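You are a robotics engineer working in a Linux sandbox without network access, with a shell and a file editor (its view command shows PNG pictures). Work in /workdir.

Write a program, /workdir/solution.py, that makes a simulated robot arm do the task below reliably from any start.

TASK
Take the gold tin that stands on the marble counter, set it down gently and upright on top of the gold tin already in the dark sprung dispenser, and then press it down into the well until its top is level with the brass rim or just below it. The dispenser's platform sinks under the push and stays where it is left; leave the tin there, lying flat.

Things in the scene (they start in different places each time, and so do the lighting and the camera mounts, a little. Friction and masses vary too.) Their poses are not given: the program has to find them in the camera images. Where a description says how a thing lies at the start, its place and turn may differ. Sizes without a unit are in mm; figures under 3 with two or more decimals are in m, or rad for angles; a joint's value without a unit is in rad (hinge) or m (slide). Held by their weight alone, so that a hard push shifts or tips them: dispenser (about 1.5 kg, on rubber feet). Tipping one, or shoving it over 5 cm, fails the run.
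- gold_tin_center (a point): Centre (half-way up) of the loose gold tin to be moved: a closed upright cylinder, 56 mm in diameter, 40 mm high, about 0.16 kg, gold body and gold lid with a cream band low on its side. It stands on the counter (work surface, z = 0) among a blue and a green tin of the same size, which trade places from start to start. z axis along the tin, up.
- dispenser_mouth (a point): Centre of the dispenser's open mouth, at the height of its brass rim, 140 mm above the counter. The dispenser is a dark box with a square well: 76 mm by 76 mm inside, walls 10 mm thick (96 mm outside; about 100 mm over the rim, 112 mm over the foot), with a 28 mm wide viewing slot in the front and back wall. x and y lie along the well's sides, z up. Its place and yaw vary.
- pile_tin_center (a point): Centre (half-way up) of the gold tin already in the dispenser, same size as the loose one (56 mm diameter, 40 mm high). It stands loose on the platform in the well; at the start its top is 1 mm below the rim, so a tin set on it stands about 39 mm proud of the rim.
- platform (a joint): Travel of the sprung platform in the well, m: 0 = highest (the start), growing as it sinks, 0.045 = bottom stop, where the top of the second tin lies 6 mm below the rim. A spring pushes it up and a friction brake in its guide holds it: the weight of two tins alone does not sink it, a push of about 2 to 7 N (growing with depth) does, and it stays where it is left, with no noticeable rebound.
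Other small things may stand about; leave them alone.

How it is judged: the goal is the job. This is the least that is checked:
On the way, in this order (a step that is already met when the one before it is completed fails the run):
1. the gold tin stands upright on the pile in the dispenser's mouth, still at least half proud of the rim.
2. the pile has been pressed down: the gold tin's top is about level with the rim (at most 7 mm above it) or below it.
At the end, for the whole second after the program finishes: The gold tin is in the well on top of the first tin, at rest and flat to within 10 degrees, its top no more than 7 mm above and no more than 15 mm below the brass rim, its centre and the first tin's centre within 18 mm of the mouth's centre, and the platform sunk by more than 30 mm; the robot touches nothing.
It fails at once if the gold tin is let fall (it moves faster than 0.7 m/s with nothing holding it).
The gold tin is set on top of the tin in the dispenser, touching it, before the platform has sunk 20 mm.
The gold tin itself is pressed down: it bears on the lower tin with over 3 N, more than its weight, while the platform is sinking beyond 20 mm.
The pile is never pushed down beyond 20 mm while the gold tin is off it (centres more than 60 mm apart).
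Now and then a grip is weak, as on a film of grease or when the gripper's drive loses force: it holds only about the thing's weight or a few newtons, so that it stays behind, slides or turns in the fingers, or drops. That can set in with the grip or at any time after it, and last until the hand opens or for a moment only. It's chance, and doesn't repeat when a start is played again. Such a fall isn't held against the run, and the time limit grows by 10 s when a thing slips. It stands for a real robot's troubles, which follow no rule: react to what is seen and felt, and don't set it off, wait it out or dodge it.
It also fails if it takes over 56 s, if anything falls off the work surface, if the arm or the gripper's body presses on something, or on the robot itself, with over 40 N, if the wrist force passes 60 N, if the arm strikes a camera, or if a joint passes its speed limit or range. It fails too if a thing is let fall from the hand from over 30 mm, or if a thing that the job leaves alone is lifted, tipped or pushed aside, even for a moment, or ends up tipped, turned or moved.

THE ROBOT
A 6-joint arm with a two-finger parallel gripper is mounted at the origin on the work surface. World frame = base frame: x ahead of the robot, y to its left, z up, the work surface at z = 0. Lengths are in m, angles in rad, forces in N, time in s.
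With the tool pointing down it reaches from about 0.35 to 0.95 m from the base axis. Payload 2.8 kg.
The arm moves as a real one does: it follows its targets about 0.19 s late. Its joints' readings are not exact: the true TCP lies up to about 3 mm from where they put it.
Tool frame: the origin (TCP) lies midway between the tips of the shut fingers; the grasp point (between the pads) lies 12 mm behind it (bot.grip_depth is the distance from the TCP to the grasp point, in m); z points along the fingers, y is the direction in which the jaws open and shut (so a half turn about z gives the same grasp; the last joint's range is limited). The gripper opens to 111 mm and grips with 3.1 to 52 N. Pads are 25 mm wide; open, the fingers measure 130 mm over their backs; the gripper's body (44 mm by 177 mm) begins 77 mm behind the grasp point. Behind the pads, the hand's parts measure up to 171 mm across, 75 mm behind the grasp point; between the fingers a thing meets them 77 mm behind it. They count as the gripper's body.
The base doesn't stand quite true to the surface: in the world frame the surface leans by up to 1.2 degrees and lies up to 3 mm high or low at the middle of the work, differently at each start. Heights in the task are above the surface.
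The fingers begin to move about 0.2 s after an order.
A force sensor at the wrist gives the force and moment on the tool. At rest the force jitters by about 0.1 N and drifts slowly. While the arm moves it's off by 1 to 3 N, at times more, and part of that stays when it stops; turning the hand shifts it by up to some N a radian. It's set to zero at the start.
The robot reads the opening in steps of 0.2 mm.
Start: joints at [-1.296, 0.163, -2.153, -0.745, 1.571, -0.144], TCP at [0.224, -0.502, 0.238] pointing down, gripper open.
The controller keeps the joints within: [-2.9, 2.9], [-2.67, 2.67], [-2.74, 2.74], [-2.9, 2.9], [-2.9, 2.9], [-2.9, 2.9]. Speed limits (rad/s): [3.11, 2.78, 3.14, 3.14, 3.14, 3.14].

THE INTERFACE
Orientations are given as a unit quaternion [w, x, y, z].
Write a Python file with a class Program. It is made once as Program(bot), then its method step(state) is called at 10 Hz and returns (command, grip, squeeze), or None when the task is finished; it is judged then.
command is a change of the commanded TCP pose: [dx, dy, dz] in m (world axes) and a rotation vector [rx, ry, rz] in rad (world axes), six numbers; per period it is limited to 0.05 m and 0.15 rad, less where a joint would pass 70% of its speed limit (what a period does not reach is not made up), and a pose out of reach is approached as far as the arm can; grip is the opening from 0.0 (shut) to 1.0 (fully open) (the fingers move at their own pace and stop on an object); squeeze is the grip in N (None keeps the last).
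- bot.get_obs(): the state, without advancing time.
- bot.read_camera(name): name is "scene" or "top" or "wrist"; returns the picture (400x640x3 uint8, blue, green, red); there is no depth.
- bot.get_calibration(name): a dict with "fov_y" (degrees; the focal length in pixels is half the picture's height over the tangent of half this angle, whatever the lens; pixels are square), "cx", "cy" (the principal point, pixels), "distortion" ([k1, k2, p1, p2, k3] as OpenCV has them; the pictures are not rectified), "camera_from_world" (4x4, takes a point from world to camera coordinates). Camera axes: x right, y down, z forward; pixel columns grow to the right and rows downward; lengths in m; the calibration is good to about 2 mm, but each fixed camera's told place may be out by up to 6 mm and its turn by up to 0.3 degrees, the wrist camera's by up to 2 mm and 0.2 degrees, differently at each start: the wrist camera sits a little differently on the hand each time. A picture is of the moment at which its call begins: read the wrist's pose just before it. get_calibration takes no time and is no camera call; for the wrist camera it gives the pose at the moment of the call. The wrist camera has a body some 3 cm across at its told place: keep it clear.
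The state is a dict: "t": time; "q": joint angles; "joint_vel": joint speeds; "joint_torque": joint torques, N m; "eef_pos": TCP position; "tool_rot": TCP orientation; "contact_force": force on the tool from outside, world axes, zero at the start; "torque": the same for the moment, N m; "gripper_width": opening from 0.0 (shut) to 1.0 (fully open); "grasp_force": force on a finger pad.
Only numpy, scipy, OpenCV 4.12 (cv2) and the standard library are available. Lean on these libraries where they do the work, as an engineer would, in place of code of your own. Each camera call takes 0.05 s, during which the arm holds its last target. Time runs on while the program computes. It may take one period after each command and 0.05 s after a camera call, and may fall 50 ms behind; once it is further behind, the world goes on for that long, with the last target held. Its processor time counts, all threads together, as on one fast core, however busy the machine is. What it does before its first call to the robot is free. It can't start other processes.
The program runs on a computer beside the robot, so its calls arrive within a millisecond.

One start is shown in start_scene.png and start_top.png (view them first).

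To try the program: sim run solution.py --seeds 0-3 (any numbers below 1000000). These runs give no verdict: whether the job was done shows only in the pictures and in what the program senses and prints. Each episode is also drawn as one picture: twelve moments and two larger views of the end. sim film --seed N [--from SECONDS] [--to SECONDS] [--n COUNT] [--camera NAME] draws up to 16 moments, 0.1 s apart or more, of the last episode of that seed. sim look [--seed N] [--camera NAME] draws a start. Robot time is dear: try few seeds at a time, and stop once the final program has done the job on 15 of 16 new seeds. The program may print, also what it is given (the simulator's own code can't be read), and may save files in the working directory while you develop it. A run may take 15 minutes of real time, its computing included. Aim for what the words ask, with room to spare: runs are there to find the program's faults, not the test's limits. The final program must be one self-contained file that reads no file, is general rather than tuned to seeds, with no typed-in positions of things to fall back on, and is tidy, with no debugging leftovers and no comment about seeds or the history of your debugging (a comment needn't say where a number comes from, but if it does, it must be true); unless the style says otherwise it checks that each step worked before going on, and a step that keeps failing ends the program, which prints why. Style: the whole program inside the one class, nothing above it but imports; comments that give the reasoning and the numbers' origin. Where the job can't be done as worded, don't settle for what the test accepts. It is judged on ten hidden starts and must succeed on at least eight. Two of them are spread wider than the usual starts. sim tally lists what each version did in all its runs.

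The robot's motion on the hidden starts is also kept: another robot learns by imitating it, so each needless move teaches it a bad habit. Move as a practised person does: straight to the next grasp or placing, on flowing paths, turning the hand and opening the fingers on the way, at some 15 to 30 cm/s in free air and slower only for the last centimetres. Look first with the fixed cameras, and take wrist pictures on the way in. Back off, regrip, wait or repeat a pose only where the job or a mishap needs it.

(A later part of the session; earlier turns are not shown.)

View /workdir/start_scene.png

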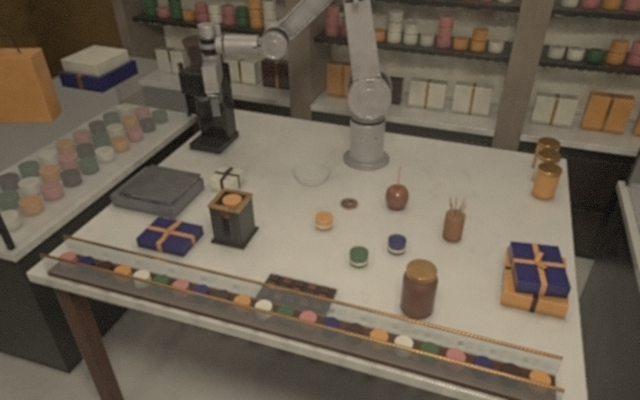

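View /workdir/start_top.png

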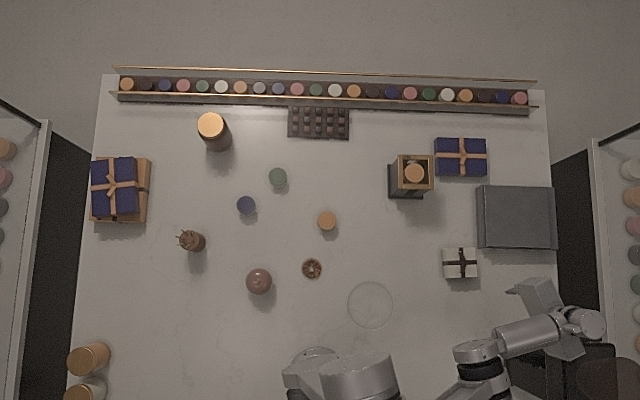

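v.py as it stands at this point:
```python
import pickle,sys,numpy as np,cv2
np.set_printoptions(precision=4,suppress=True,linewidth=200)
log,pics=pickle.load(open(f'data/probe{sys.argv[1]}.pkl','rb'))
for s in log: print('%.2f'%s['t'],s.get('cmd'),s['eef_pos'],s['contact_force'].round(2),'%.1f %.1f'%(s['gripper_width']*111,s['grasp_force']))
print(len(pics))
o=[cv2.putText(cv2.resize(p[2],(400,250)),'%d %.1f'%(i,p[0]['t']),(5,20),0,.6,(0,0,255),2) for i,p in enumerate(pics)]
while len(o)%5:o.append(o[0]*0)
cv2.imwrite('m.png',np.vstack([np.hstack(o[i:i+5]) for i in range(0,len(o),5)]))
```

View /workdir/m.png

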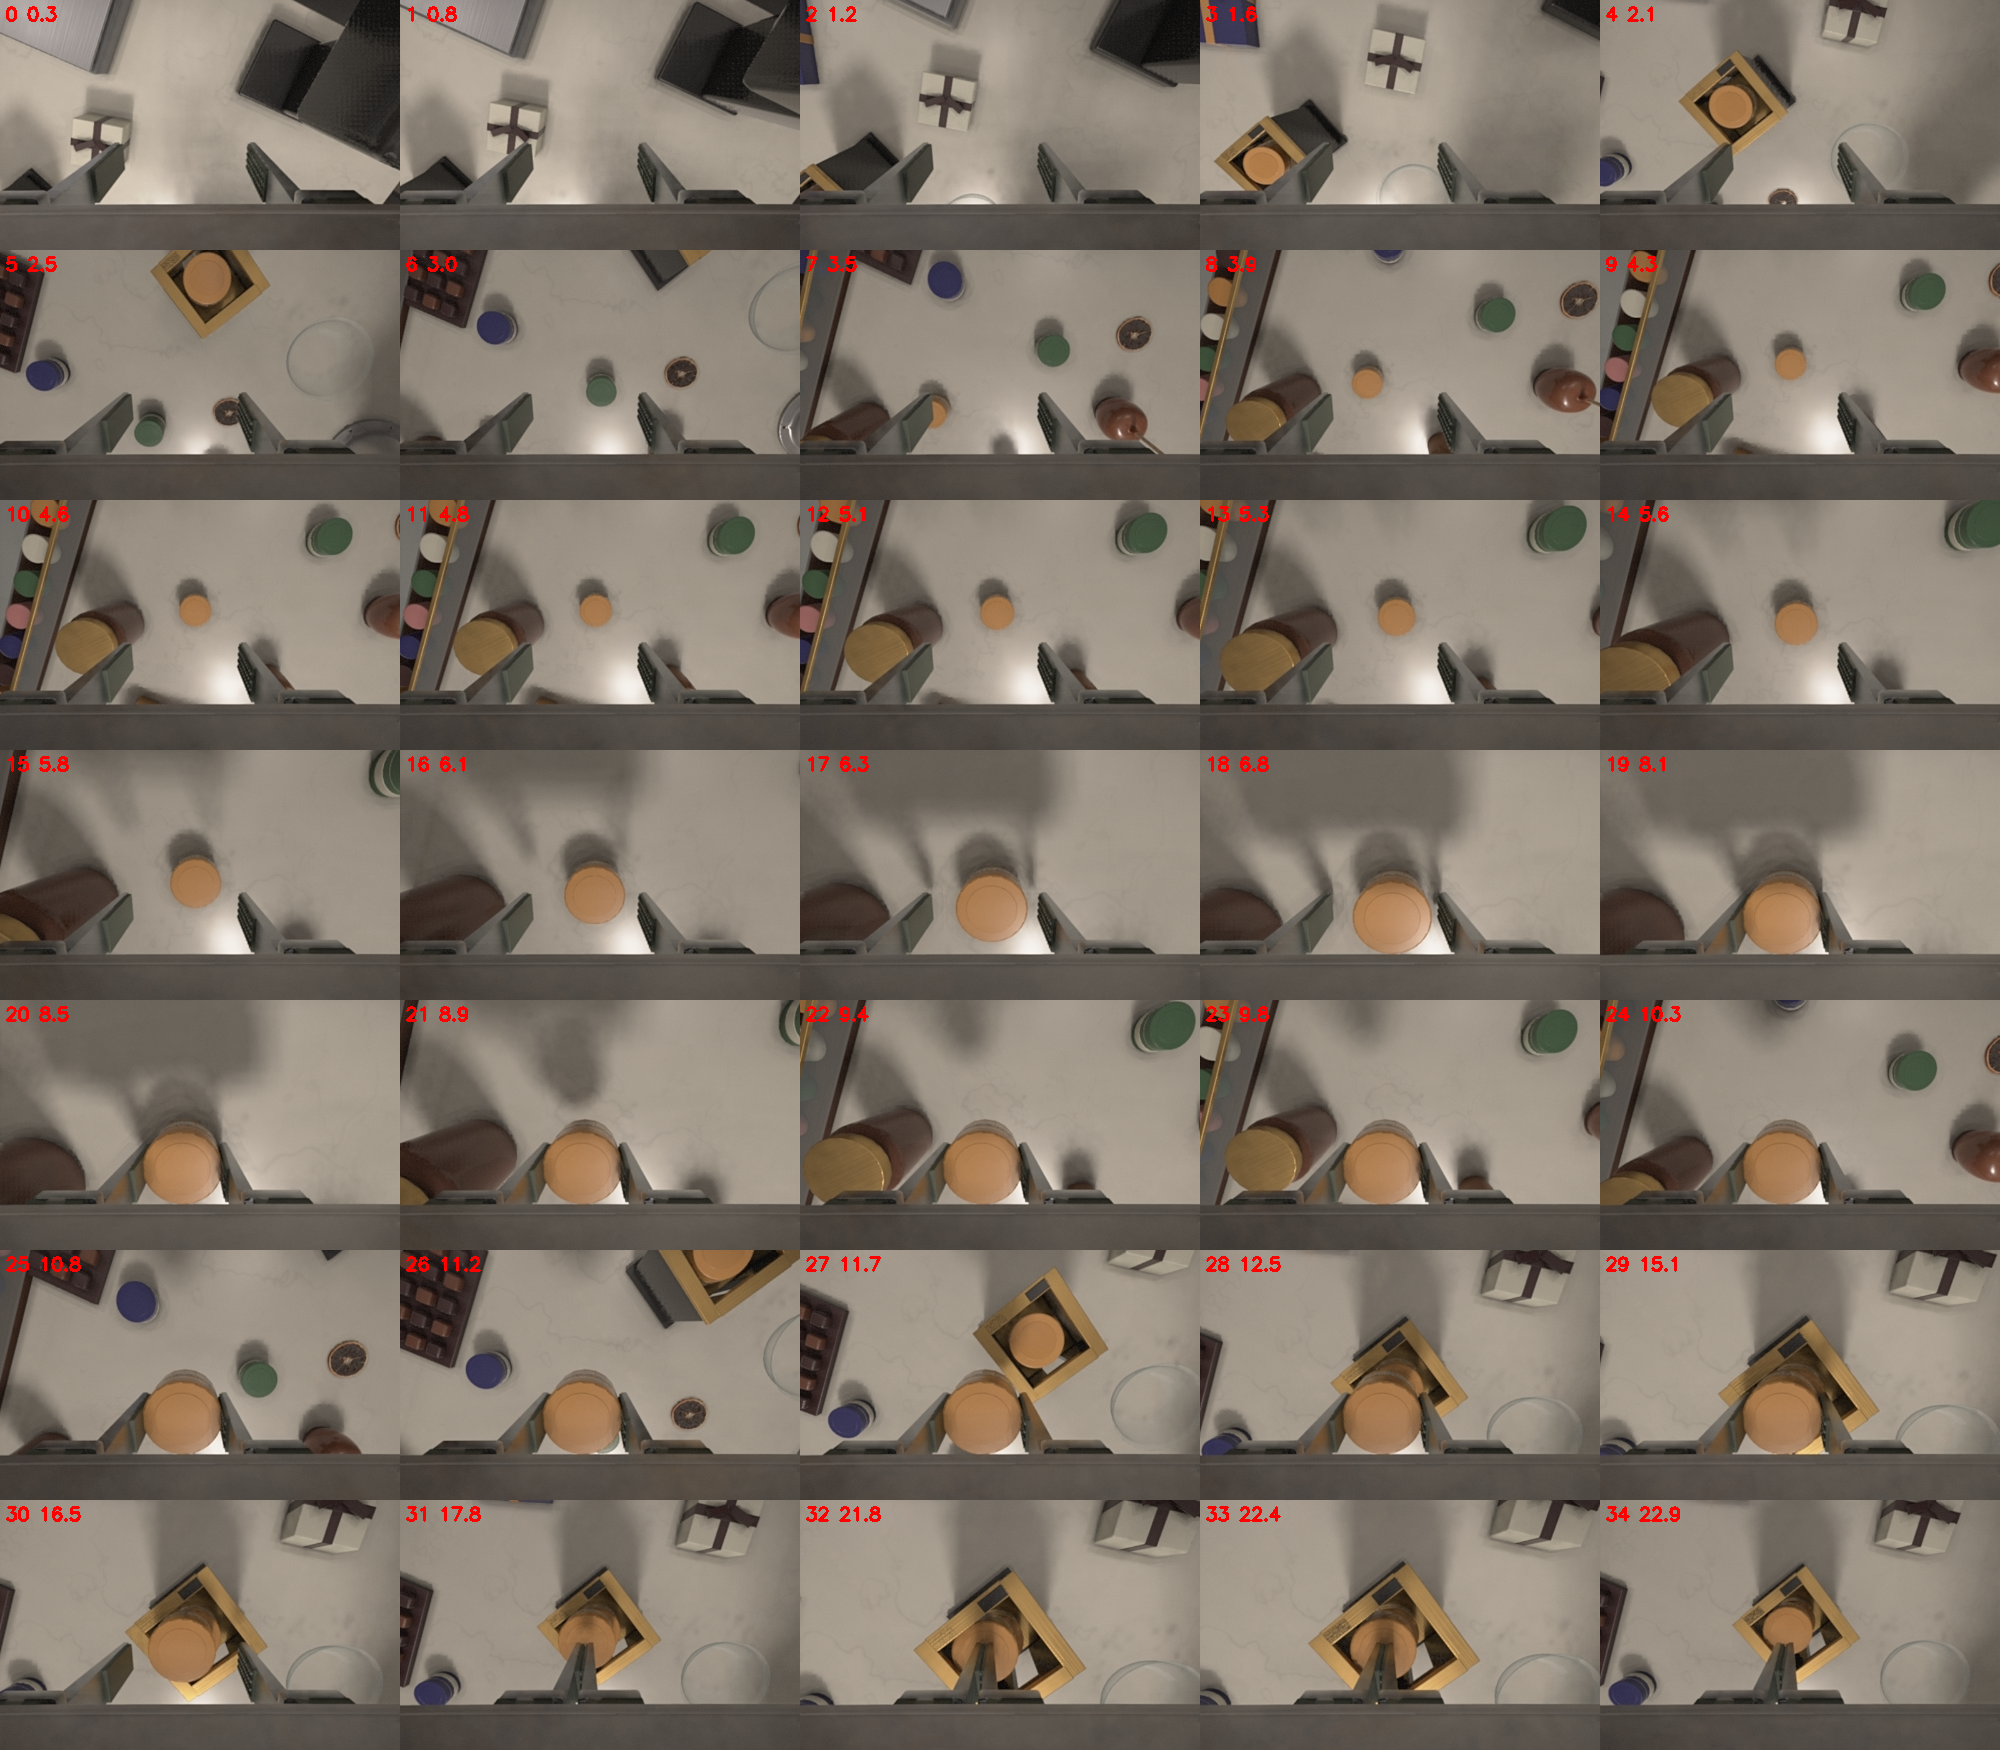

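```bash
cd /workdir; python3 -c "
import pickle,cv2,numpy as np
a=pickle.load(open('data/probe0.pkl','rb'))[1];b=pickle.load(open('data/probe6.pkl','rb'))[1]
f=lambda p:cv2.resize(p[2][0:340,160:480],None,fx=1.5,fy=1.5,interpolation=cv2.INTER_CUBIC)
cv2.imwrite('m.png',np.vstack([np.hstack([f(x[i]) for i in ii]) for x,ii in((a,(4,14,19,27)),(b,(4,14,19,27)),(b,(5,26,30,34)))]))"; python3 v.py 6 >/tmp/l6 2>&1 </dev/null; python3 -c "
import pickle,cv2,numpy as np
a=pickle.load(open('data/probe0.pkl','rb'))[1];b=pickle.load(open('data/probe6.pkl','rb'))[1]
f=lambda p:cv2.resize(p[2][0:340,160:480],None,fx=1.5,fy=1.5,interpolation=cv2.INTER_CUBIC)
cv2.imwrite('m.png',np.vstack([np.hstack([f(x[i]) for i in ii]) for x,ii in((a,(4,14,19,27)),(b,(4,14,19,27)),(b,(5,26,30,-1)))]))"; awk '$1>12.4' /tmp/l6 | cut -c1-100
```

View /workdir/m.png

```text
12.50 [ 0.508 -0.114  0.165] [ 0.5105 -0.1152  0.1783] [ 0.36  0.17 -1.44] 55.7 20.0
12.65 [ 0.508 -0.114  0.164] [ 0.5086 -0.1145  0.169 ] [-0.37 -0.4  -1.37] 55.7 20.0
12.75 [ 0.508 -0.114  0.163] [ 0.5084 -0.1145  0.1667] [-0.73 -0.1  -1.76] 55.7 20.0
12.85 [ 0.508 -0.114  0.162] [ 0.5085 -0.1145  0.1659] [-0.68 -0.17 -1.79] 55.7 20.0
12.95 [ 0.508 -0.114  0.161] [ 0.5085 -0.1145  0.165 ] [-0.04  0.04 -1.39] 55.7 20.0
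13.05 [ 0.508 -0.114  0.16 ] [ 0.5084 -0.1145  0.1638] [ 0.42 -0.08 -2.08] 55.7 20.0
13.15 [ 0.508 -0.114  0.159] [ 0.5083 -0.1145  0.1626] [ 0.25  0.45 -1.9 ] 55.7 20.0
13.25 [ 0.508 -0.114  0.158] [ 0.5082 -0.1145  0.1615] [-0.24 -0.26 -2.26] 55.7 20.0
13.35 [ 0.508 -0.114  0.157] [ 0.5082 -0.1145  0.1604] [-0.11 -0.47 -1.78] 55.7 20.0
13.45 [ 0.508 -0.114  0.156] [ 0.5082 -0.1144  0.1594] [-0.19 -0.27 -1.88] 55.7 20.0
13.55 [ 0.508 -0.114  0.155] [ 0.5082 -0.1144  0.1584] [-0.46  0.04 -1.8 ] 55.7 20.0
13.65 [ 0.508 -0.114  0.154] [ 0.5082 -0.1144  0.1573] [-0.04 -0.36 -1.71] 55.7 20.0
13.75 [ 0.508 -0.114  0.153] [ 0.5082 -0.1143  0.1564] [ 0.37 -0.23 -1.23] 55.7 20.0
13.85 [ 0.508 -0.114  0.152] [ 0.5082 -0.1142  0.1553] [-0.01 -0.23 -1.29] 55.7 20.0
13.95 [ 0.508 -0.114  0.151] [ 0.5082 -0.1143  0.1544] [-0.44 -0.17 -1.65] 55.7 20.0
14.05 [ 0.508 -0.114  0.15 ] [ 0.5086 -0.1144  0.1538] [-1.05  0.03  3.18] 55.7 20.0
14.15 [ 0.508 -0.114  0.149] [ 0.5087 -0.1145  0.1529] [-0.63  0.21  3.65] 55.7 20.0
14.25 [ 0.508 -0.114  0.148] [ 0.5086 -0.1145  0.1518] [-0.04 -0.33  3.26] 55.7 20.0
14.35 [ 0.508 -0.114  0.147] [ 0.5085 -0.1144  0.1507] [ 0.46 -0.3   3.64] 55.7 20.0
14.45 [ 0.508 -0.114  0.146] [ 0.5085 -0.1144  0.1496] [0.35 0.46 3.22] 55.7 20.0
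14.55 [ 0.508 -0.114  0.145] [ 0.5085 -0.1144  0.1486] [ 0.86 -0.48  3.61] 55.7 20.0
14.65 [ 0.508 -0.114  0.145] [ 0.5084 -0.1143  0.1475] [ 0.95 -0.58  3.71] 55.7 20.0
14.75 [ 0.508 -0.114  0.145] [ 0.5083 -0.1143  0.1465] [ 0.7  -0.53  3.72] 55.7 20.0
14.85 [ 0.508 -0.114  0.145] [ 0.5082 -0.1143  0.1457] [ 0.82 -0.4   3.71] 55.7 20.0
14.95 [ 0.508 -0.114  0.145] [ 0.5082 -0.1143  0.1456] [ 0.75 -0.46  3.6 ] 55.7 20.0
15.05 [ 0.508 -0.114  0.145] [ 0.5081 -0.1142  0.1455] [ 0.83 -0.48  3.48] 55.7 20.0
15.20 [ 0.508 -0.114  0.145] [ 0.5082 -0.1143  0.1456] [1.04 0.   3.39] 55.7 20.0
15.30 [ 0.508 -0.114  0.145] [ 0.5082 -0.1143  0.1456] [ 0.74 -0.15  3.33] 55.7 20.0
15.40 [ 0.508 -0.114  0.145] [ 0.5082 -0.1143  0.1456] [ 0.95 -0.17  3.21] 55.7 20.0
15.50 [ 0.508 -0.114  0.145] [ 0.5081 -0.1142  0.1455] [ 0.14 -0.11  0.7 ] 63.2 0.0
15.60 [ 0.508 -0.114  0.145] [ 0.5081 -0.1142  0.1455] [-0.22  0.09  0.23] 74.9 0.0
15.70 [ 0.508 -0.114  0.145] [ 0.5081 -0.1142  0.1455] [-0.37  0.23  0.46] 86.0 0.0
15.80 [ 0.508 -0.114  0.145] [ 0.5081 -0.1142  0.1455] [-0.02  0.01  0.41] 88.4 0.0
15.90 [ 0.508 -0.114  0.145] [ 0.508  -0.1144  0.1455] [-0.12  0.01  0.17] 88.7 0.0
16.00 [ 0.508  -0.114   0.1491] [ 0.5081 -0.1144  0.1455] [ 0.04 -0.06  0.31] 88.9 0.0
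16.10 [ 0.508  -0.114   0.1593] [ 0.508  -0.1144  0.1455] [-0.17  0.1   0.21] 88.9 0.0
16.20 [ 0.508  -0.114   0.1725] [ 0.5078 -0.1143  0.1455] [ 0.52 -0.98  0.84] 88.9 0.0
16.30 [ 0.508  -0.114   0.1857] [ 0.5039 -0.1128  0.1465] [-1.15 -1.33 -1.6 ] 88.9 0.0
16.40 [ 0.508  -0.114   0.1959] [ 0.5037 -0.1127  0.1571] [ 0.66 -0.6   0.1 ] 88.9 0.0
16.50 [ 0.508 -0.114  0.2  ] [ 0.5047 -0.1131  0.171 ] [-0.35  0.89 -0.35] 88.9 0.0
16.65 [ 0.508 -0.114  0.2  ] [ 0.5057 -0.1135  0.1883] [ 1.27 -1.59  0.86] 88.9 0.0
16.75 [ 0.508 -0.114  0.2  ] [ 0.5063 -0.1137  0.1943] [ 0.5  -0.58 -0.39] 88.9 0.0
16.85 [ 0.508 -0.114  0.2  ] [ 0.507  -0.114   0.1975] [0.13 0.47 0.68] 88.9 0.0
16.95 [ 0.508 -0.114  0.2  ] [ 0.5073 -0.1141  0.1984] [-0.34 -0.01  0.31] 81.1 0.0
17.05 [ 0.508 -0.114  0.2  ] [ 0.5074 -0.1142  0.1989] [-0.38 -0.23 -0.09] 69.4 0.0
17.15 [ 0.508 -0.114  0.2  ] [ 0.5077 -0.1143  0.1994] [-0.11  0.22 -0.27] 57.3 0.0
17.25 [ 0.508 -0.114  0.2  ] [ 0.5079 -0.1143  0.1999] [-0.21  0.25  0.02] 44.9 0.0
17.35 [ 0.508 -0.114  0.2  ] [ 0.508  -0.1144  0.2002] [-0.42  0.34 -0.41] 32.7 0.0
17.45 [ 0.508 -0.114  0.2  ] [ 0.5081 -0.1144  0.2004] [-0.34  0.19 -0.29] 20.3 0.0
17.55 [ 0.508 -0.114  0.2  ] [ 0.5081 -0.1144  0.2004] [-0.03  0.32 -0.3 ] 8.0 0.0
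17.65 [ 0.508 -0.114  0.2  ] [ 0.5081 -0.1144  0.2005] [-0.45  0.15 -0.23] 1.1 0.0
17.75 [ 0.508 -0.114  0.2  ] [ 0.5081 -0.1144  0.2005] [ 0.04  0.05 -0.4 ] 0.4 0.0
17.90 [ 0.508 -0.114  0.198] [ 0.5081 -0.1145  0.2006] [-0.17  0.01 -0.23] 0.4 0.0
18.00 [ 0.508 -0.114  0.196] [ 0.5081 -0.1144  0.2006] [-0.3   0.18 -0.27] 0.4 0.0
18.10 [ 0.508 -0.114  0.194] [ 0.5081 -0.1144  0.2006] [-0.03  0.1   0.01] 0.4 0.0
18.20 [ 0.508 -0.114  0.192] [ 0.5085 -0.1145  0.2009] [-0.29 -0.21  0.03] 0.4 0.0
18.30 [ 0.508 -0.114  0.19 ] [ 0.5103 -0.1153  0.2011] [-0.02 -0.21  0.62] 0.4 0.0
18.40 [ 0.508 -0.114  0.188] [ 0.5107 -0.1154  0.1981] [ 0.68 -0.4   1.02] 0.4 0.0
18.50 [ 0.508 -0.114  0.186] [ 0.5094 -0.1149  0.1938] [-0.41  0.22  1.03] 0.4 0.0
18.60 [ 0.508 -0.114  0.184] [ 0.5088 -0.1147  0.1908] [ 0.51  0.2  -0.2 ] 0.4 0.0
18.70 [ 0.508 -0.114  0.182] [ 0.5085 -0.1146  0.1885] [ 0.2  -0.28  0.41] 0.4 0.0
18.80 [ 0.508 -0.114  0.18 ] [ 0.5084 -0.1145  0.1864] [-0.16  0.5   0.91] 0.4 0.0
18.90 [ 0.508 -0.114  0.178] [ 0.5083 -0.1145  0.1843] [-0.47 -0.2   0.14] 0.4 0.0
19.00 [ 0.508 -0.114  0.176] [ 0.5082 -0.1145  0.1822] [-0.73 -0.24  0.48] 0.4 0.0
19.10 [ 0.508 -0.114  0.174] [ 0.5082 -0.1145  0.1802] [-0.27 -0.11  0.46] 0.4 0.0
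19.20 [ 0.508 -0.114  0.172] [ 0.5082 -0.1145  0.1782] [-0.53  0.24  0.27] 0.4 0.0
19.30 [ 0.508 -0.114  0.17 ] [ 0.5082 -0.1145  0.1761] [0.02 0.41 0.14] 0.4 0.0
19.40 [ 0.508 -0.114  0.168] [ 0.5082 -0.1145  0.1741] [-0.16 -0.08  0.28] 0.4 0.0
19.50 [ 0.508 -0.114  0.166] [ 0.5081 -0.1144  0.1721] [-0.24  0.55  0.47] 0.4 0.2
19.60 [ 0.508 -0.114  0.164] [ 0.5085 -0.1146  0.1705] [-1.01  0.09  5.01] 0.4 1.8
19.70 [ 0.508 -0.114  0.162] [ 0.5084 -0.1145  0.1685] [-0.9   0.64  4.64] 0.4 1.9
19.80 [ 0.508 -0.114  0.16 ] [ 0.5084 -0.1145  0.1664] [-0.15  0.26  3.87] 0.4 1.9
19.90 [ 0.508 -0.114  0.158] [ 0.5083 -0.1145  0.1643] [-0.8   0.17  4.08] 0.4 2.0
20.00 [ 0.508 -0.114  0.156] [ 0.5083 -0.1145  0.1623] [-0.41  0.68  5.38] 0.4 2.1
20.10 [ 0.508 -0.114  0.154] [ 0.5082 -0.1145  0.1602] [-0.62  0.1   4.58] 0.4 2.1
20.20 [ 0.508 -0.114  0.152] [ 0.5082 -0.1144  0.1582] [-0.66  0.01  5.16] 0.4 2.2
20.30 [ 0.508 -0.114  0.15 ] [ 0.5082 -0.1145  0.1562] [-0.83 -0.33  4.71] 0.4 2.2
20.40 [ 0.508 -0.114  0.148] [ 0.5082 -0.1145  0.1542] [-1.42  0.42  5.02] 0.4 2.3
20.50 [ 0.508 -0.114  0.146] [ 0.5081 -0.1145  0.1521] [-1.62  0.39  5.38] 0.4 2.4
20.60 [ 0.508 -0.114  0.144] [ 0.5081 -0.1144  0.1501] [-1.68 -0.27  5.56] 0.4 2.4
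20.70 [ 0.508 -0.114  0.142] [ 0.5081 -0.1145  0.1481] [-1.97 -0.05  5.35] 0.4 2.5
20.80 [ 0.508 -0.114  0.14 ] [ 0.5081 -0.1144  0.1461] [-1.91  0.01  5.16] 0.4 2.5
20.90 [ 0.508 -0.114  0.138] [ 0.5081 -0.1144  0.1441] [-1.86  0.39  5.64] 0.4 2.6
21.00 [ 0.508 -0.114  0.136] [ 0.5081 -0.1145  0.1421] [-2.33  0.3   5.69] 0.4 2.7
21.10 [ 0.508 -0.114  0.134] [ 0.5081 -0.1145  0.1401] [-1.2  -0.2   5.96] 0.4 2.7
21.20 [ 0.508 -0.114  0.132] [ 0.5081 -0.1144  0.1381] [-1.9   0.15  5.37] 0.4 2.8
21.30 [ 0.508 -0.114  0.13 ] [ 0.5082 -0.1144  0.1362] [-1.57  0.73  5.73] 0.4 2.8
21.40 [ 0.508 -0.114  0.13 ] [ 0.5093 -0.1149  0.1354] [-4.62  1.89 21.26] 0.4 10.4
21.50 [ 0.508 -0.114  0.13 ] [ 0.5108 -0.1155  0.1352] [-7.39  3.29 33.7 ] 0.4 16.7
21.60 [ 0.508 -0.114  0.13 ] [ 0.5117 -0.1158  0.1351] [-8.41  3.2  40.04] 0.4 19.8
21.70 [ 0.508 -0.114  0.13 ] [ 0.5119 -0.1159  0.1351] [-8.59  3.8  39.53] 0.4 19.5
21.80 [ 0.508 -0.114  0.13 ] [ 0.512  -0.1159  0.1351] [-8.21  3.65 38.77] 0.4 19.2
21.95 [ 0.508  -0.114   0.1325] [ 0.512  -0.1159  0.1351] [-8.1   3.67 38.72] 0.4 19.2
22.05 [ 0.508  -0.114   0.1394] [ 0.512  -0.116   0.1351] [-8.12  3.53 38.79] 0.4 19.2
22.15 [ 0.508  -0.114   0.1494] [ 0.512  -0.1159  0.1351] [-8.21  3.23 38.7 ] 0.4 19.1
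22.25 [ 0.508  -0.114   0.1617] [ 0.5104 -0.1153  0.1354] [ 5.3  -2.29 17.26] 0.4 8.0
22.35 [ 0.508 -0.114  0.175] [ 0.5051 -0.1133  0.1367] [-1.78 -0.23 -0.57] 0.4 0.0
22.50 [ 0.508  -0.114   0.1883] [ 0.5037 -0.1127  0.1498] [ 0.06 -0.08 -0.38] 0.4 0.0
22.60 [ 0.508  -0.114   0.2006] [ 0.5039 -0.1128  0.1592] [ 0.37  0.45 -0.51] 0.4 0.0
22.70 [ 0.508  -0.114   0.2106] [ 0.504  -0.1128  0.1705] [-1.34  1.59 -1.04] 0.4 0.0
22.80 [ 0.508  -0.114   0.2175] [ 0.5045 -0.113   0.1833] [-0.09  0.62 -0.2 ] 0.4 0.0
22.90 [ 0.508 -0.114  0.22 ] [ 0.5049 -0.1132  0.1952] [0.15 1.51 0.25] 0.4 0.0
23.05 None [ 0.5055 -0.1134  0.2082] [-0.91 -0.    0.59] 0.4 0.0
35
```

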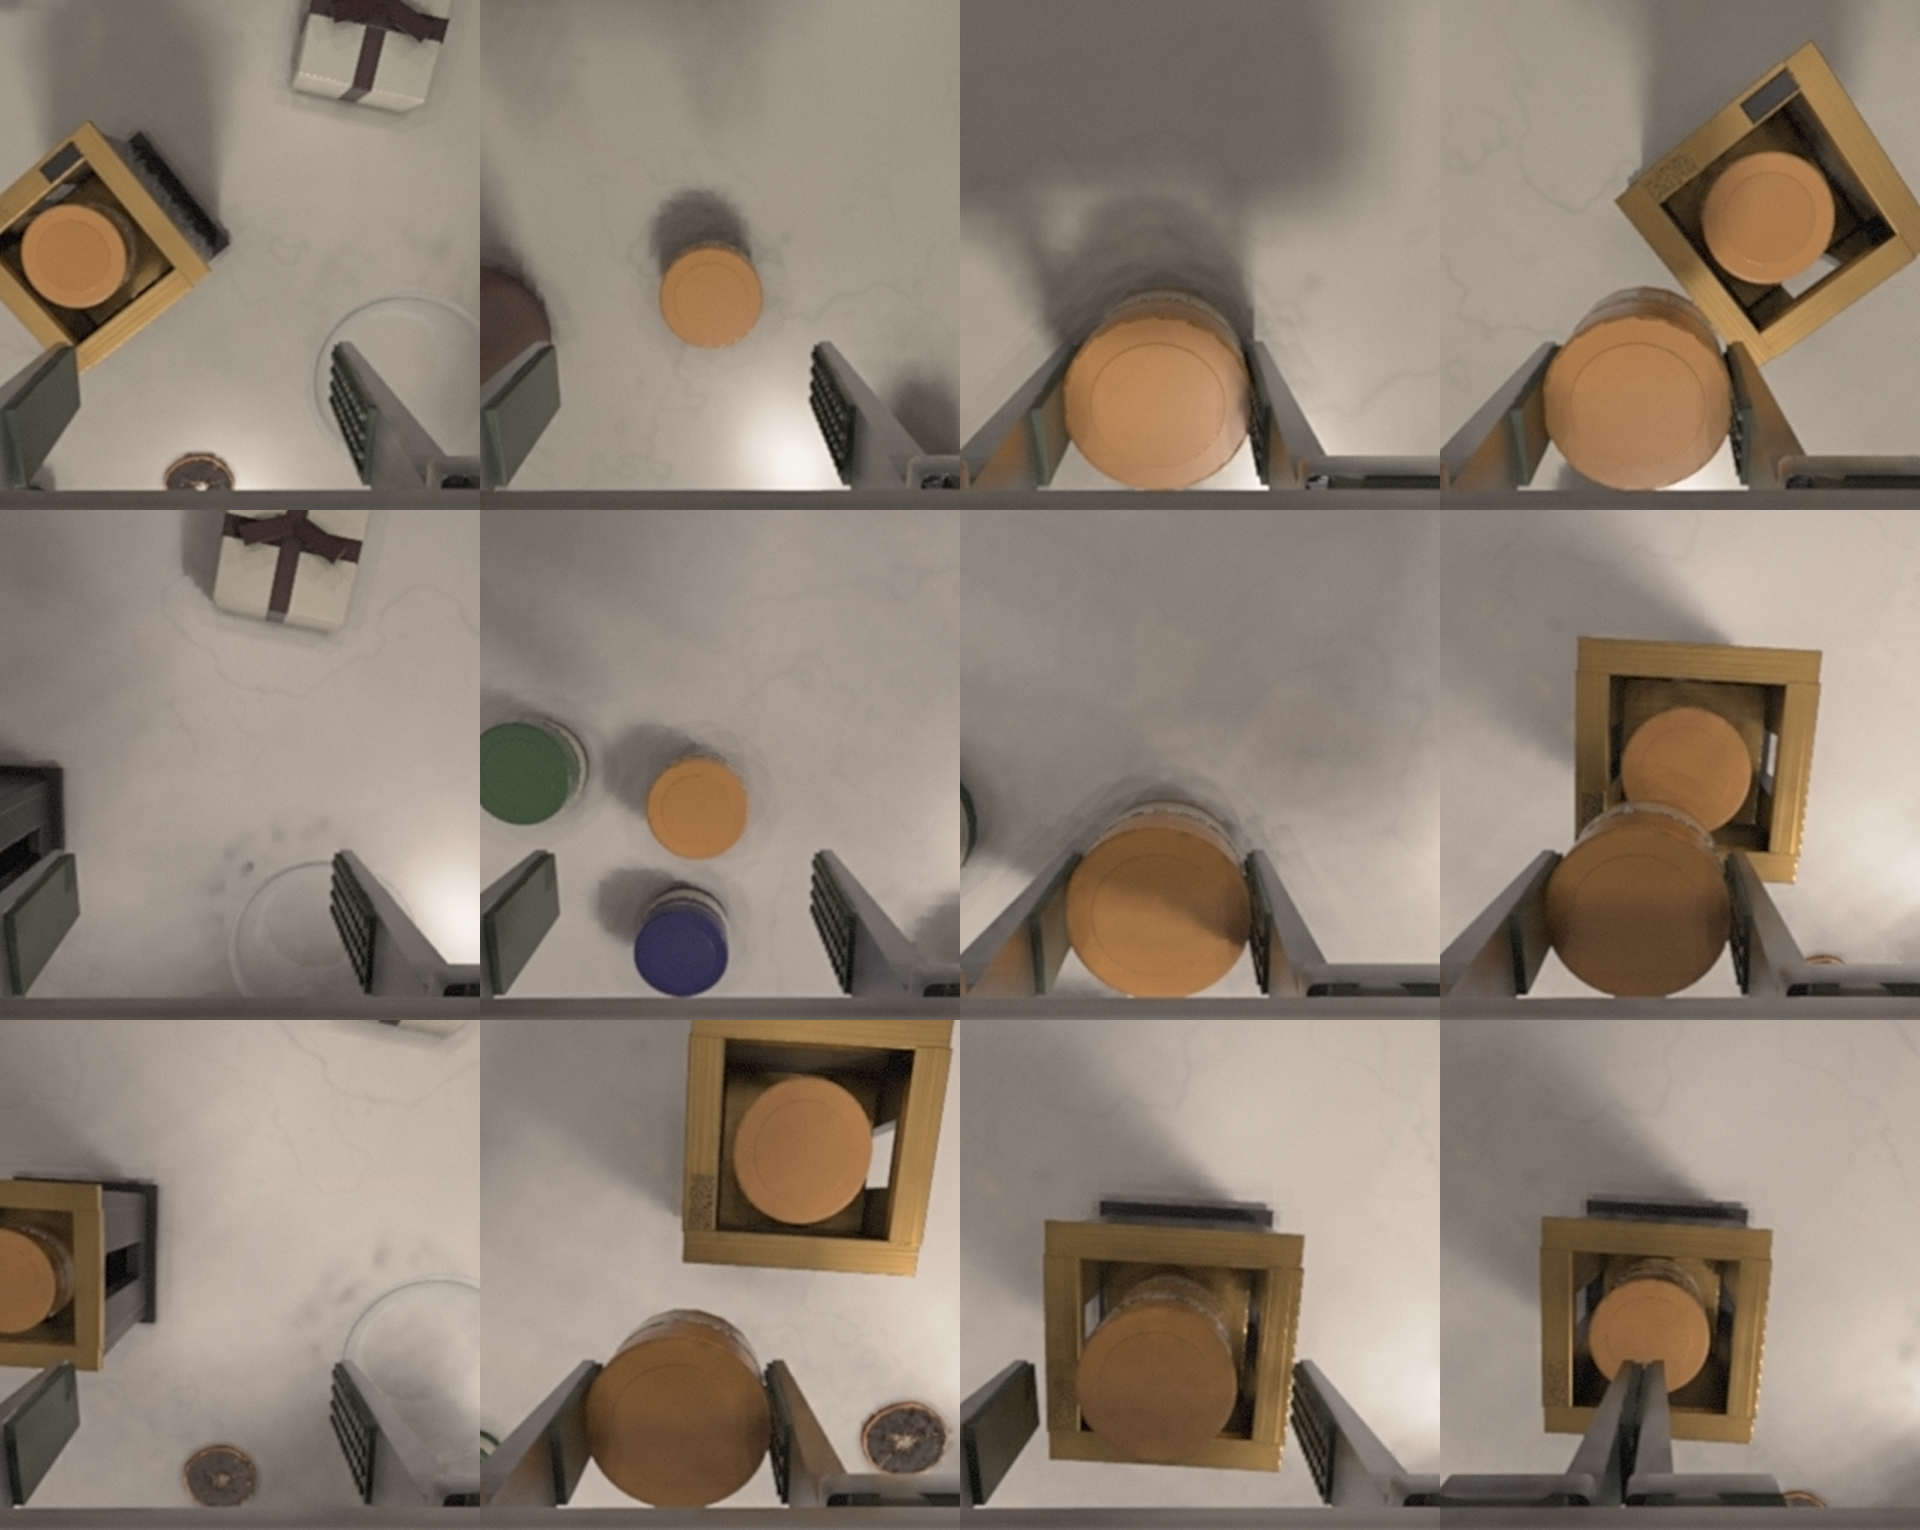

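```bash
cd /workdir; cat > solution.py <<'E'
import cv2
import numpy as np
from scipy.optimize import least_squares
from scipy.spatial.transform import Rotation


class Program:
    """Sets the gold tin on the pile in the dispenser and presses it in.

    The fixed cameras give the rough layout, wrist pictures taken in passing
    refine it, and touch settles the heights. The job is written as a generator
    that yields one command per control period. Units: m, rad, N, s.
    """

    # From the task and the robot's description.
    TIN_R, TIN_H = 0.028, 0.040
    WELL_HALF, RIM_HALF, RIM_Z = 0.038, 0.050, 0.140
    PILE_BELOW_RIM = 0.001
    FULL_OPENING = 0.111
    PERIOD, LAG = 0.1, 0.19

    # Lid colour as (ln R/G, ln G/B) less the counter's, measured in the top
    # camera's pictures; such ratios hardly change with light and shadow.
    GOLD = (0.22, 0.27)

    # Fingertips 15 mm above the tin's bottom: the pads hold it above its centre
    # of mass, so that it hangs upright, and stay clear of the rim at set-down.
    TIP_ABOVE_BOTTOM = 0.015
    # 11 mm either side of the tin, yet narrow enough to pass between tins.
    OPEN = 0.078
    # Fingers 20 mm apart press on two lines well within the 56 mm lid.
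    PRESS_OPENING = 0.020
    SQUEEZE = 25.0      # many times the tin's 1.6 N weight
    # Aim for the lid 2.5 mm under the rim. The arm is stiff (about 10 N per mm
    # in trials), so it must stop short of the bottom stop at 6 mm.
    BELOW_RIM = 0.0025
    CRUISE_Z = 0.24     # empty fingertips pass over everything on the counter
    CARRY_GAP = 0.035   # carried tin's bottom above the rim
    SPEED, ACCEL, CREEP = 0.28, 0.7, 0.015
    ATTEMPTS = 4

    class Failure(Exception):
        """The job cannot be finished."""

    class Mishap(Exception):
        """The tin is not where it should be and has to be taken again."""

    def __init__(self, bot):
        cv2.setNumThreads(1)
        self.bot = bot
        # Outlines: points, and the direction in which gold ends at each.
        angle = np.linspace(0, 2 * np.pi, 48, endpoint=False)
        radial = np.c_[np.cos(angle), np.sin(angle)]
        self.lid_outline = (self.TIN_R * radial, radial)
        points, normals = [], []
        for side in np.array([[1.0, 0], [0, 1], [-1, 0], [0, -1]]):
            for half, sign in ((self.RIM_HALF, 1), (self.WELL_HALF, -1)):
                for s in np.linspace(-0.85, 0.85, 12):
                    points.append(half * (side + s * np.array([-side[1], side[0]])))
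                    normals.append(sign * side)
        self.rim_outline = (np.array(points), np.array(normals))

    # ---------------------------------------------------------------- vision

    @staticmethod
    def project(calibration, points):
        """Pixels of world points (..., 3), lens distortion included."""
        pose = np.asarray(calibration["camera_from_world"])
        local = points @ pose[:3, :3].T + pose[:3, 3]
        depth = np.maximum(local[..., 2], 1e-3)
        x, y = local[..., 0] / depth, local[..., 1] / depth
        k1, k2, p1, p2, k3 = calibration["distortion"]
        r2 = np.minimum(x * x + y * y, 2.0)     # the polynomial folds back far outside the picture
        gain = 1 + r2 * (k1 + r2 * (k2 + r2 * k3))
        focal = 200 / np.tan(np.radians(calibration["fov_y"]) / 2)
        u = x * gain + 2 * p1 * x * y + p2 * (r2 + 2 * x * x)
        v = y * gain + 2 * p2 * x * y + p1 * (r2 + 2 * y * y)
        return np.stack([focal * u + calibration["cx"], focal * v + calibration["cy"]], -1)

    def sample(self, image, calibration, points):
        """Image values at a 2-D array of world points; 0 outside the picture."""
        return cv2.remap(image, self.project(calibration, points).astype(np.float32), None, cv2.INTER_LINEAR)

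    @staticmethod
    def placed(outline, pose):
        """A level outline's points and normals at pose (x, y, z, yaw)."""
        c, s = np.cos(pose[3]), np.sin(pose[3])
        axes = np.array([[c, s, 0], [-s, c, 0]])
        return outline[0] @ axes + pose[:3], outline[1] @ axes

    def fit_outline(self, view, outline, guess, reach, z_doubt=0.006):
        calibration, gold, clear = view["calibration"], view["gold"], view["clear"]
        pose = np.array(guess, float)
        eye = np.linalg.inv(calibration["camera_from_world"])[:3, 3]
        # Coarse: the level shift, within reach, with the most edge under the outline.
        points, normals = self.placed(outline, pose)
        steps = np.arange(-reach, reach + 1e-6, 0.002)
        shifts = np.stack(np.meshgrid(steps, steps, [0.0]), -1).reshape(-1, 1, 3)
        moved, across = points[::2] + shifts, 0.002 * normals[::2]
        edge = self.sample(gold, calibration, moved - across) - self.sample(gold, calibration, moved + across)
        score = (np.clip(edge, -0.15, 0.15) * self.sample(clear, calibration, moved)).sum(1)
        pose[:3] += shifts[score.argmax(), 0]
        for span in (0.005, 0.003):
            points, normals = self.placed(outline, pose)
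            offsets = np.linspace(-span, span, 41)
            probes = points[:, None] + offsets[:, None] * normals[:, None]
            profile = self.sample(gold, calibration, probes)
            drop = -cv2.Sobel(cv2.GaussianBlur(profile, (9, 1), 2), -1, 1, 0, ksize=1) / (2 * (offsets[1] - offsets[0]))
            best = drop.argmax(1)
            seen = self.sample(clear, calibration, probes).min(1) > 0.99
            good = seen & (drop.max(1) > 20) & (best > 1) & (best < 39)
            if good.sum() < 16:
                return None
            rays = probes[good, best[good]] - eye
            model = (outline[0][good], outline[1][good])

            def misfit(p):
                at, out = self.placed(model, p)
                hits = eye + rays * (p[2] - eye[2]) / rays[:, 2:]
                prior = [0.001 * (p[2] - guess[2]) / z_doubt, 0.002 * (p[3] - guess[3])]
                return np.r_[((hits - at) * out).sum(1), prior] * 1000

            fit = least_squares(misfit, pose, loss="cauchy", f_scale=0.5, x_scale=[1, 1, 3, 20], max_nfev=12)
            pose = fit.x
        return pose, (np.abs(fit.fun[:-2]) < 1).sum(), seen.sum()
E
cat > t.py <<'E'
import pickle,time,numpy as np,cv2
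from solution import *
np.set_printoptions(precision=4,suppress=True,linewidth=200)
P=Program(None)
def view(st,c,im,hold):
    f=im.astype(np.float32);w=np.median(f[:320:8,::8].reshape(-1,3),0)
    g=(f[...,2]/w[2]-f[...,0]/w[0])
    clear=np.ones((400,640),np.float32);clear[320:]=0
    R=Rotation.from_quat(st['tool_rot'],scalar_first=True).as_matrix();h=st['gripper_width']*.111/2
    boxes=[((-.014,.014),(s*(h+.001),s*(h+.018)),(-.09,.002)) for s in(1,-1)]
    if hold:boxes.append(((-.03,.03),(-.03,.03),(-.027,.016)))
    for b in boxes:
        p=np.stack(np.meshgrid(*b),-1).reshape(-1,3)@R.T+st['eef_pos']
        cv2.fillConvexPoly(clear,cv2.convexHull(P.project(c,p).astype(np.int32)),0)
    return dict(calibration=c,gold=g,clear=clear)
for k,tin,m,yaw in((0,(.625,.327),(.475,-.162),-.5),(6,(.529,.162),(.508,-.114),.38)):
    log,pics=pickle.load(open(f'data/probe{k}.pkl','rb'))
    for i,(st,c,im) in enumerate(pics):
        t=time.time()
        v=view(st,c,im,19<=i<=29)
        r=P.fit_outline(v,P.rim_outline,[*m,.14,yaw],.016)
        t=time.time()-t
        v=view(st,c,im,0)
        g=[*tin,.04,0] if i<19 else [*(st['eef_pos']+[0,0,.025]),0] if i<30 else [*m,.175 if i<32 else .135,0]
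        l=P.fit_outline(v,P.lid_outline,g,.016)
        if l and 19<=i<30:l[0][:3]-=st['eef_pos']
        print(i,st['eef_pos'],r,l,round(t,3))
E
python3 t.py | sed 's/np.int64//g;s/array//g'
```

```text
0 [ 0.2238 -0.5007  0.2373] None None 0.015
1 [ 0.2431 -0.4621  0.2382] None None 0.005
2 [ 0.2788 -0.3892  0.2381] None None 0.004
3 [ 0.3285 -0.2917  0.2406] (([ 0.4592, -0.1725,  0.1451, -0.4877]), (39), (49)) None 0.015
4 [ 0.3856 -0.1754  0.2416] (([ 0.4616, -0.17  ,  0.1434, -0.4793]), (66), (88)) None 0.017
5 [ 0.4394 -0.0499  0.2391] (([ 0.4627, -0.1681,  0.1438, -0.4891]), (56), (68)) None 0.017
6 [0.4983 0.0696 0.2409] None None 0.005
7 [0.5515 0.1773 0.2428] None (([ 0.6181,  0.3138,  0.0533, -0.1782]), (21), (26)) 0.004
8 [0.5921 0.2623 0.243 ] None (([ 0.6191,  0.3216,  0.0402, -0.2077]), (46), (48)) 0.006
9 [0.6177 0.3143 0.2417] None (([ 0.6189,  0.3214,  0.0402, -0.1237]), (46), (48)) 0.005
10 [0.6238 0.3249 0.2382] None (([ 0.6189,  0.3215,  0.0402, -0.1425]), (48), (48)) 0.005
11 [0.6249 0.3263 0.234 ] None (([ 0.6188,  0.3215,  0.0402, -0.1367]), (48), (48)) 0.005
12 [0.6264 0.327  0.2137] None (([ 0.6187,  0.3215,  0.0402, -0.1753]), (48), (48)) 0.005
13 [0.626  0.3269 0.1804] None (([ 0.6184,  0.3217,  0.0402, -0.1923]), (48), (48)) 0.006
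14 [0.626  0.3269 0.1408] None (([0.6183, 0.3216, 0.0422, 0.192 ]), (48), (48)) 0.005
15 [0.6259 0.3268 0.0994] None (([0.6177, 0.3221, 0.041 , 0.2308]), (48), (48)) 0.005
16 [0.6255 0.3267 0.0615] None (([ 0.618 ,  0.3205,  0.0466, -0.0116]), (48), (48)) 0.005
17 [0.6238 0.326  0.0314] None (([0.6178, 0.3206, 0.0461, 0.0037]), (48), (48)) 0.005
18 [0.6247 0.3263 0.016 ] None (([ 0.6176,  0.3207,  0.0455, -0.004 ]), (35), (35)) 0.005
19 [0.6251 0.3265 0.0156] None (([-0.0007, -0.0029,  0.0303, -0.0048]), (19), (19)) 0.005
20 [0.6249 0.3264 0.0181] None (([-0.0007, -0.0029,  0.0303, -0.0049]), (19), (19)) 0.005
21 [0.6268 0.3271 0.0879] None (([-0.0009, -0.0027,  0.0301, -0.0061]), (19), (19)) 0.005
22 [0.6238 0.326  0.1645] None (([-0.0007, -0.0027,  0.0299,  0.0079]), (20), (20)) 0.005
23 [0.6229 0.325  0.1911] None (([-0.0007, -0.0027,  0.03  ,  0.0016]), (20), (20)) 0.005
24 [0.6027 0.2565 0.19  ] None (([-0.0007, -0.0027,  0.0298,  0.0096]), (20), (20)) 0.005
25 [0.5682 0.1414 0.1905] None (([-0.0007, -0.0027,  0.0298,  0.0089]), (20), (20)) 0.005
26 [0.5287 0.0106 0.1911] (([ 0.4836, -0.1577,  0.1823, -0.4867]), (40), (42)) (([-0.0008, -0.0027,  0.0301, -0.0045]), (20), (20)) 0.017
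27 [ 0.4945 -0.1005  0.1912] (([ 0.4632, -0.1685,  0.1428, -0.4849]), (54), (81)) (([-0.001 , -0.0014,  0.0274, -0.1812]), (16), (19)) 0.015
28 [ 0.4754 -0.1622  0.1774] (([ 0.4639, -0.1695,  0.145 , -0.4841]), (32), (42)) (([-0.0007, -0.0021,  0.0293,  0.0236]), (20), (20)) 0.016
29 [ 0.4752 -0.1625  0.1457] (([ 0.4635, -0.1692,  0.1437, -0.4809]), (31), (40)) (([-0.0012, -0.0004,  0.0255,  0.2414]), (14), (20)) 0.012
30 [ 0.4717 -0.1605  0.1708] (([ 0.4632, -0.1691,  0.1436, -0.4871]), (62), (82)) (([ 0.4746, -0.1652,  0.1757,  0.    ]), (29), (48)) 0.015
31 [ 0.4752 -0.1623  0.2005] (([ 0.4633, -0.1694,  0.1436, -0.4844]), (54), (71)) (([ 0.4752, -0.1665,  0.1765, -0.    ]), (19), (29)) 0.015
32 [ 0.4774 -0.1636  0.1337] (([ 0.464 , -0.1696,  0.1423, -0.4857]), (51), (65)) (([ 0.475 , -0.1656,  0.1314,  0.0001]), (22), (25)) 0.013
33 [ 0.471  -0.1602  0.1358] (([ 0.4638, -0.1696,  0.1425, -0.4853]), (50), (69)) (([ 0.4719, -0.1641,  0.134 , -0.    ]), (24), (28)) 0.013
34 [ 0.472  -0.1608  0.1954] (([ 0.4638, -0.1699,  0.1435, -0.4856]), (55), (72)) (([ 0.4727, -0.1649,  0.136 , -0.1543]), (25), (31)) 0.014
0 [ 0.2236 -0.5014  0.238 ] None None 0.007
1 [ 0.2384 -0.4702  0.2382] None None 0.004
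2 [ 0.2657 -0.4116  0.2382] None None 0.004
3 [ 0.3031 -0.333   0.2394] None None 0.01
4 [ 0.3472 -0.2408  0.2412] (([ 0.5036, -0.1195,  0.1386,  0.353 ]), (31), (62)) None 0.012
5 [ 0.3916 -0.1409  0.2415] (([ 0.5027, -0.1201,  0.1457,  0.3634]), (48), (85)) None 0.013
6 [ 0.4312 -0.0429  0.2387] (([ 0.5041, -0.118 ,  0.137 ,  0.3651]), (49), (85)) None 0.017
7 [0.4703 0.0426 0.2391] (([ 0.5046, -0.1171,  0.1467,  0.3628]), (30), (40)) (([ 0.5302,  0.1593,  0.0408, -0.0055]), (26), (31)) 0.015
8 [0.5063 0.1102 0.2402] None (([0.5301, 0.1589, 0.0441, 0.144 ]), (44), (48)) 0.005
9 [0.5248 0.1515 0.239 ] None (([0.5303, 0.1604, 0.04  , 0.005 ]), (47), (48)) 0.005
10 [0.5285 0.1602 0.2384] None (([ 0.5301,  0.1606,  0.0403, -0.1112]), (48), (48)) 0.005
11 [0.5307 0.1616 0.2351] None (([ 0.5302,  0.1606,  0.0402, -0.0572]), (48), (48)) 0.005
12 [0.5306 0.1617 0.2134] None (([ 0.53  ,  0.1605,  0.0403, -0.1406]), (47), (48)) 0.005
13 [0.5308 0.1618 0.181 ] None (([ 0.5298,  0.1608,  0.0403, -0.1342]), (48), (48)) 0.005
14 [0.5309 0.1618 0.1413] None (([ 0.5295,  0.161 ,  0.0403, -0.1306]), (48), (48)) 0.005
15 [0.5307 0.1617 0.0998] None (([ 0.5293,  0.1612,  0.0404, -0.1438]), (48), (48)) 0.006
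16 [0.5303 0.1617 0.0615] None (([ 0.5291,  0.1613,  0.0413, -0.1662]), (48), (48)) 0.005
17 [0.5273 0.1612 0.0308] None (([0.5292, 0.1604, 0.0437, 0.    ]), (48), (48)) 0.005
18 [0.5289 0.1614 0.0162] None (([ 0.5291,  0.1605,  0.0433, -0.0069]), (39), (39)) 0.005
19 [0.5292 0.1615 0.0157] None (([-0.0014, -0.0005,  0.0258,  0.1666]), (20), (20)) 0.006
20 [0.5289 0.1615 0.0188] None (([-0.001 , -0.0014,  0.0275,  0.0503]), (20), (20)) 0.006
21 [0.5314 0.1618 0.0869] None (([-0.0013, -0.0006,  0.026 ,  0.1622]), (20), (20)) 0.005
22 [0.5286 0.1614 0.1648] None (([-0.0013, -0.0005,  0.0258,  0.1603]), (20), (20)) 0.005
23 [0.5279 0.1612 0.1892] None (([-0.0012, -0.0006,  0.0258,  0.1658]), (20), (20)) 0.005
24 [0.5253 0.1214 0.1896] None (([-0.0012, -0.0006,  0.0258,  0.1632]), (20), (20)) 0.006
25 [0.5212 0.056  0.1904] (([ 0.5051, -0.1162,  0.1465,  0.3582]), (25), (35)) (([-0.0013, -0.0006,  0.026 ,  0.1518]), (20), (20)) 0.02
26 [ 0.5157 -0.0176  0.1905] (([ 0.505 , -0.1169,  0.1386,  0.3594]), (62), (84)) (([-0.0013, -0.0008,  0.026 ,  0.1637]), (17), (20)) 0.02
27 [ 0.5093 -0.0799  0.1906] (([ 0.5049, -0.1185,  0.1446,  0.359 ]), (45), (63)) (([-0.0012, -0.0015,  0.0273,  0.1019]), (13), (20)) 0.015
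28 [ 0.5105 -0.1152  0.1783] (([ 0.505 , -0.1189,  0.1449,  0.3603]), (26), (40)) (([ 0.0002, -0.0072,  0.0347,  0.0014]), (16), (20)) 0.013
29 [ 0.5081 -0.1142  0.1455] (([ 0.5047, -0.119 ,  0.1444,  0.3639]), (27), (40)) None 0.015
30 [ 0.5047 -0.1131  0.171 ] (([ 0.5049, -0.1188,  0.1444,  0.3581]), (50), (90)) (([ 0.507 , -0.1166,  0.1775,  0.0001]), (24), (48)) 0.016
31 [ 0.5081 -0.1144  0.2005] (([ 0.5051, -0.119 ,  0.1445,  0.3543]), (46), (70)) (([ 0.5067, -0.1168,  0.1695,  0.0008]), (18), (28)) 0.015
32 [ 0.512  -0.1159  0.1351] (([ 0.5049, -0.1191,  0.1442,  0.3602]), (34), (61)) (([ 0.5107, -0.1178,  0.138 , -0.    ]), (25), (26)) 0.01
33 [ 0.5051 -0.1133  0.1367] (([ 0.5047, -0.119 ,  0.1441,  0.3619]), (39), (69)) (([ 0.5057, -0.1153,  0.1357, -0.    ]), (21), (27)) 0.009
34 [ 0.5049 -0.1132  0.1952] (([ 0.505 , -0.119 ,  0.1446,  0.3609]), (44), (73)) (([ 0.506 , -0.1153,  0.1359, -0.    ]), (23), (29)) 0.009
```

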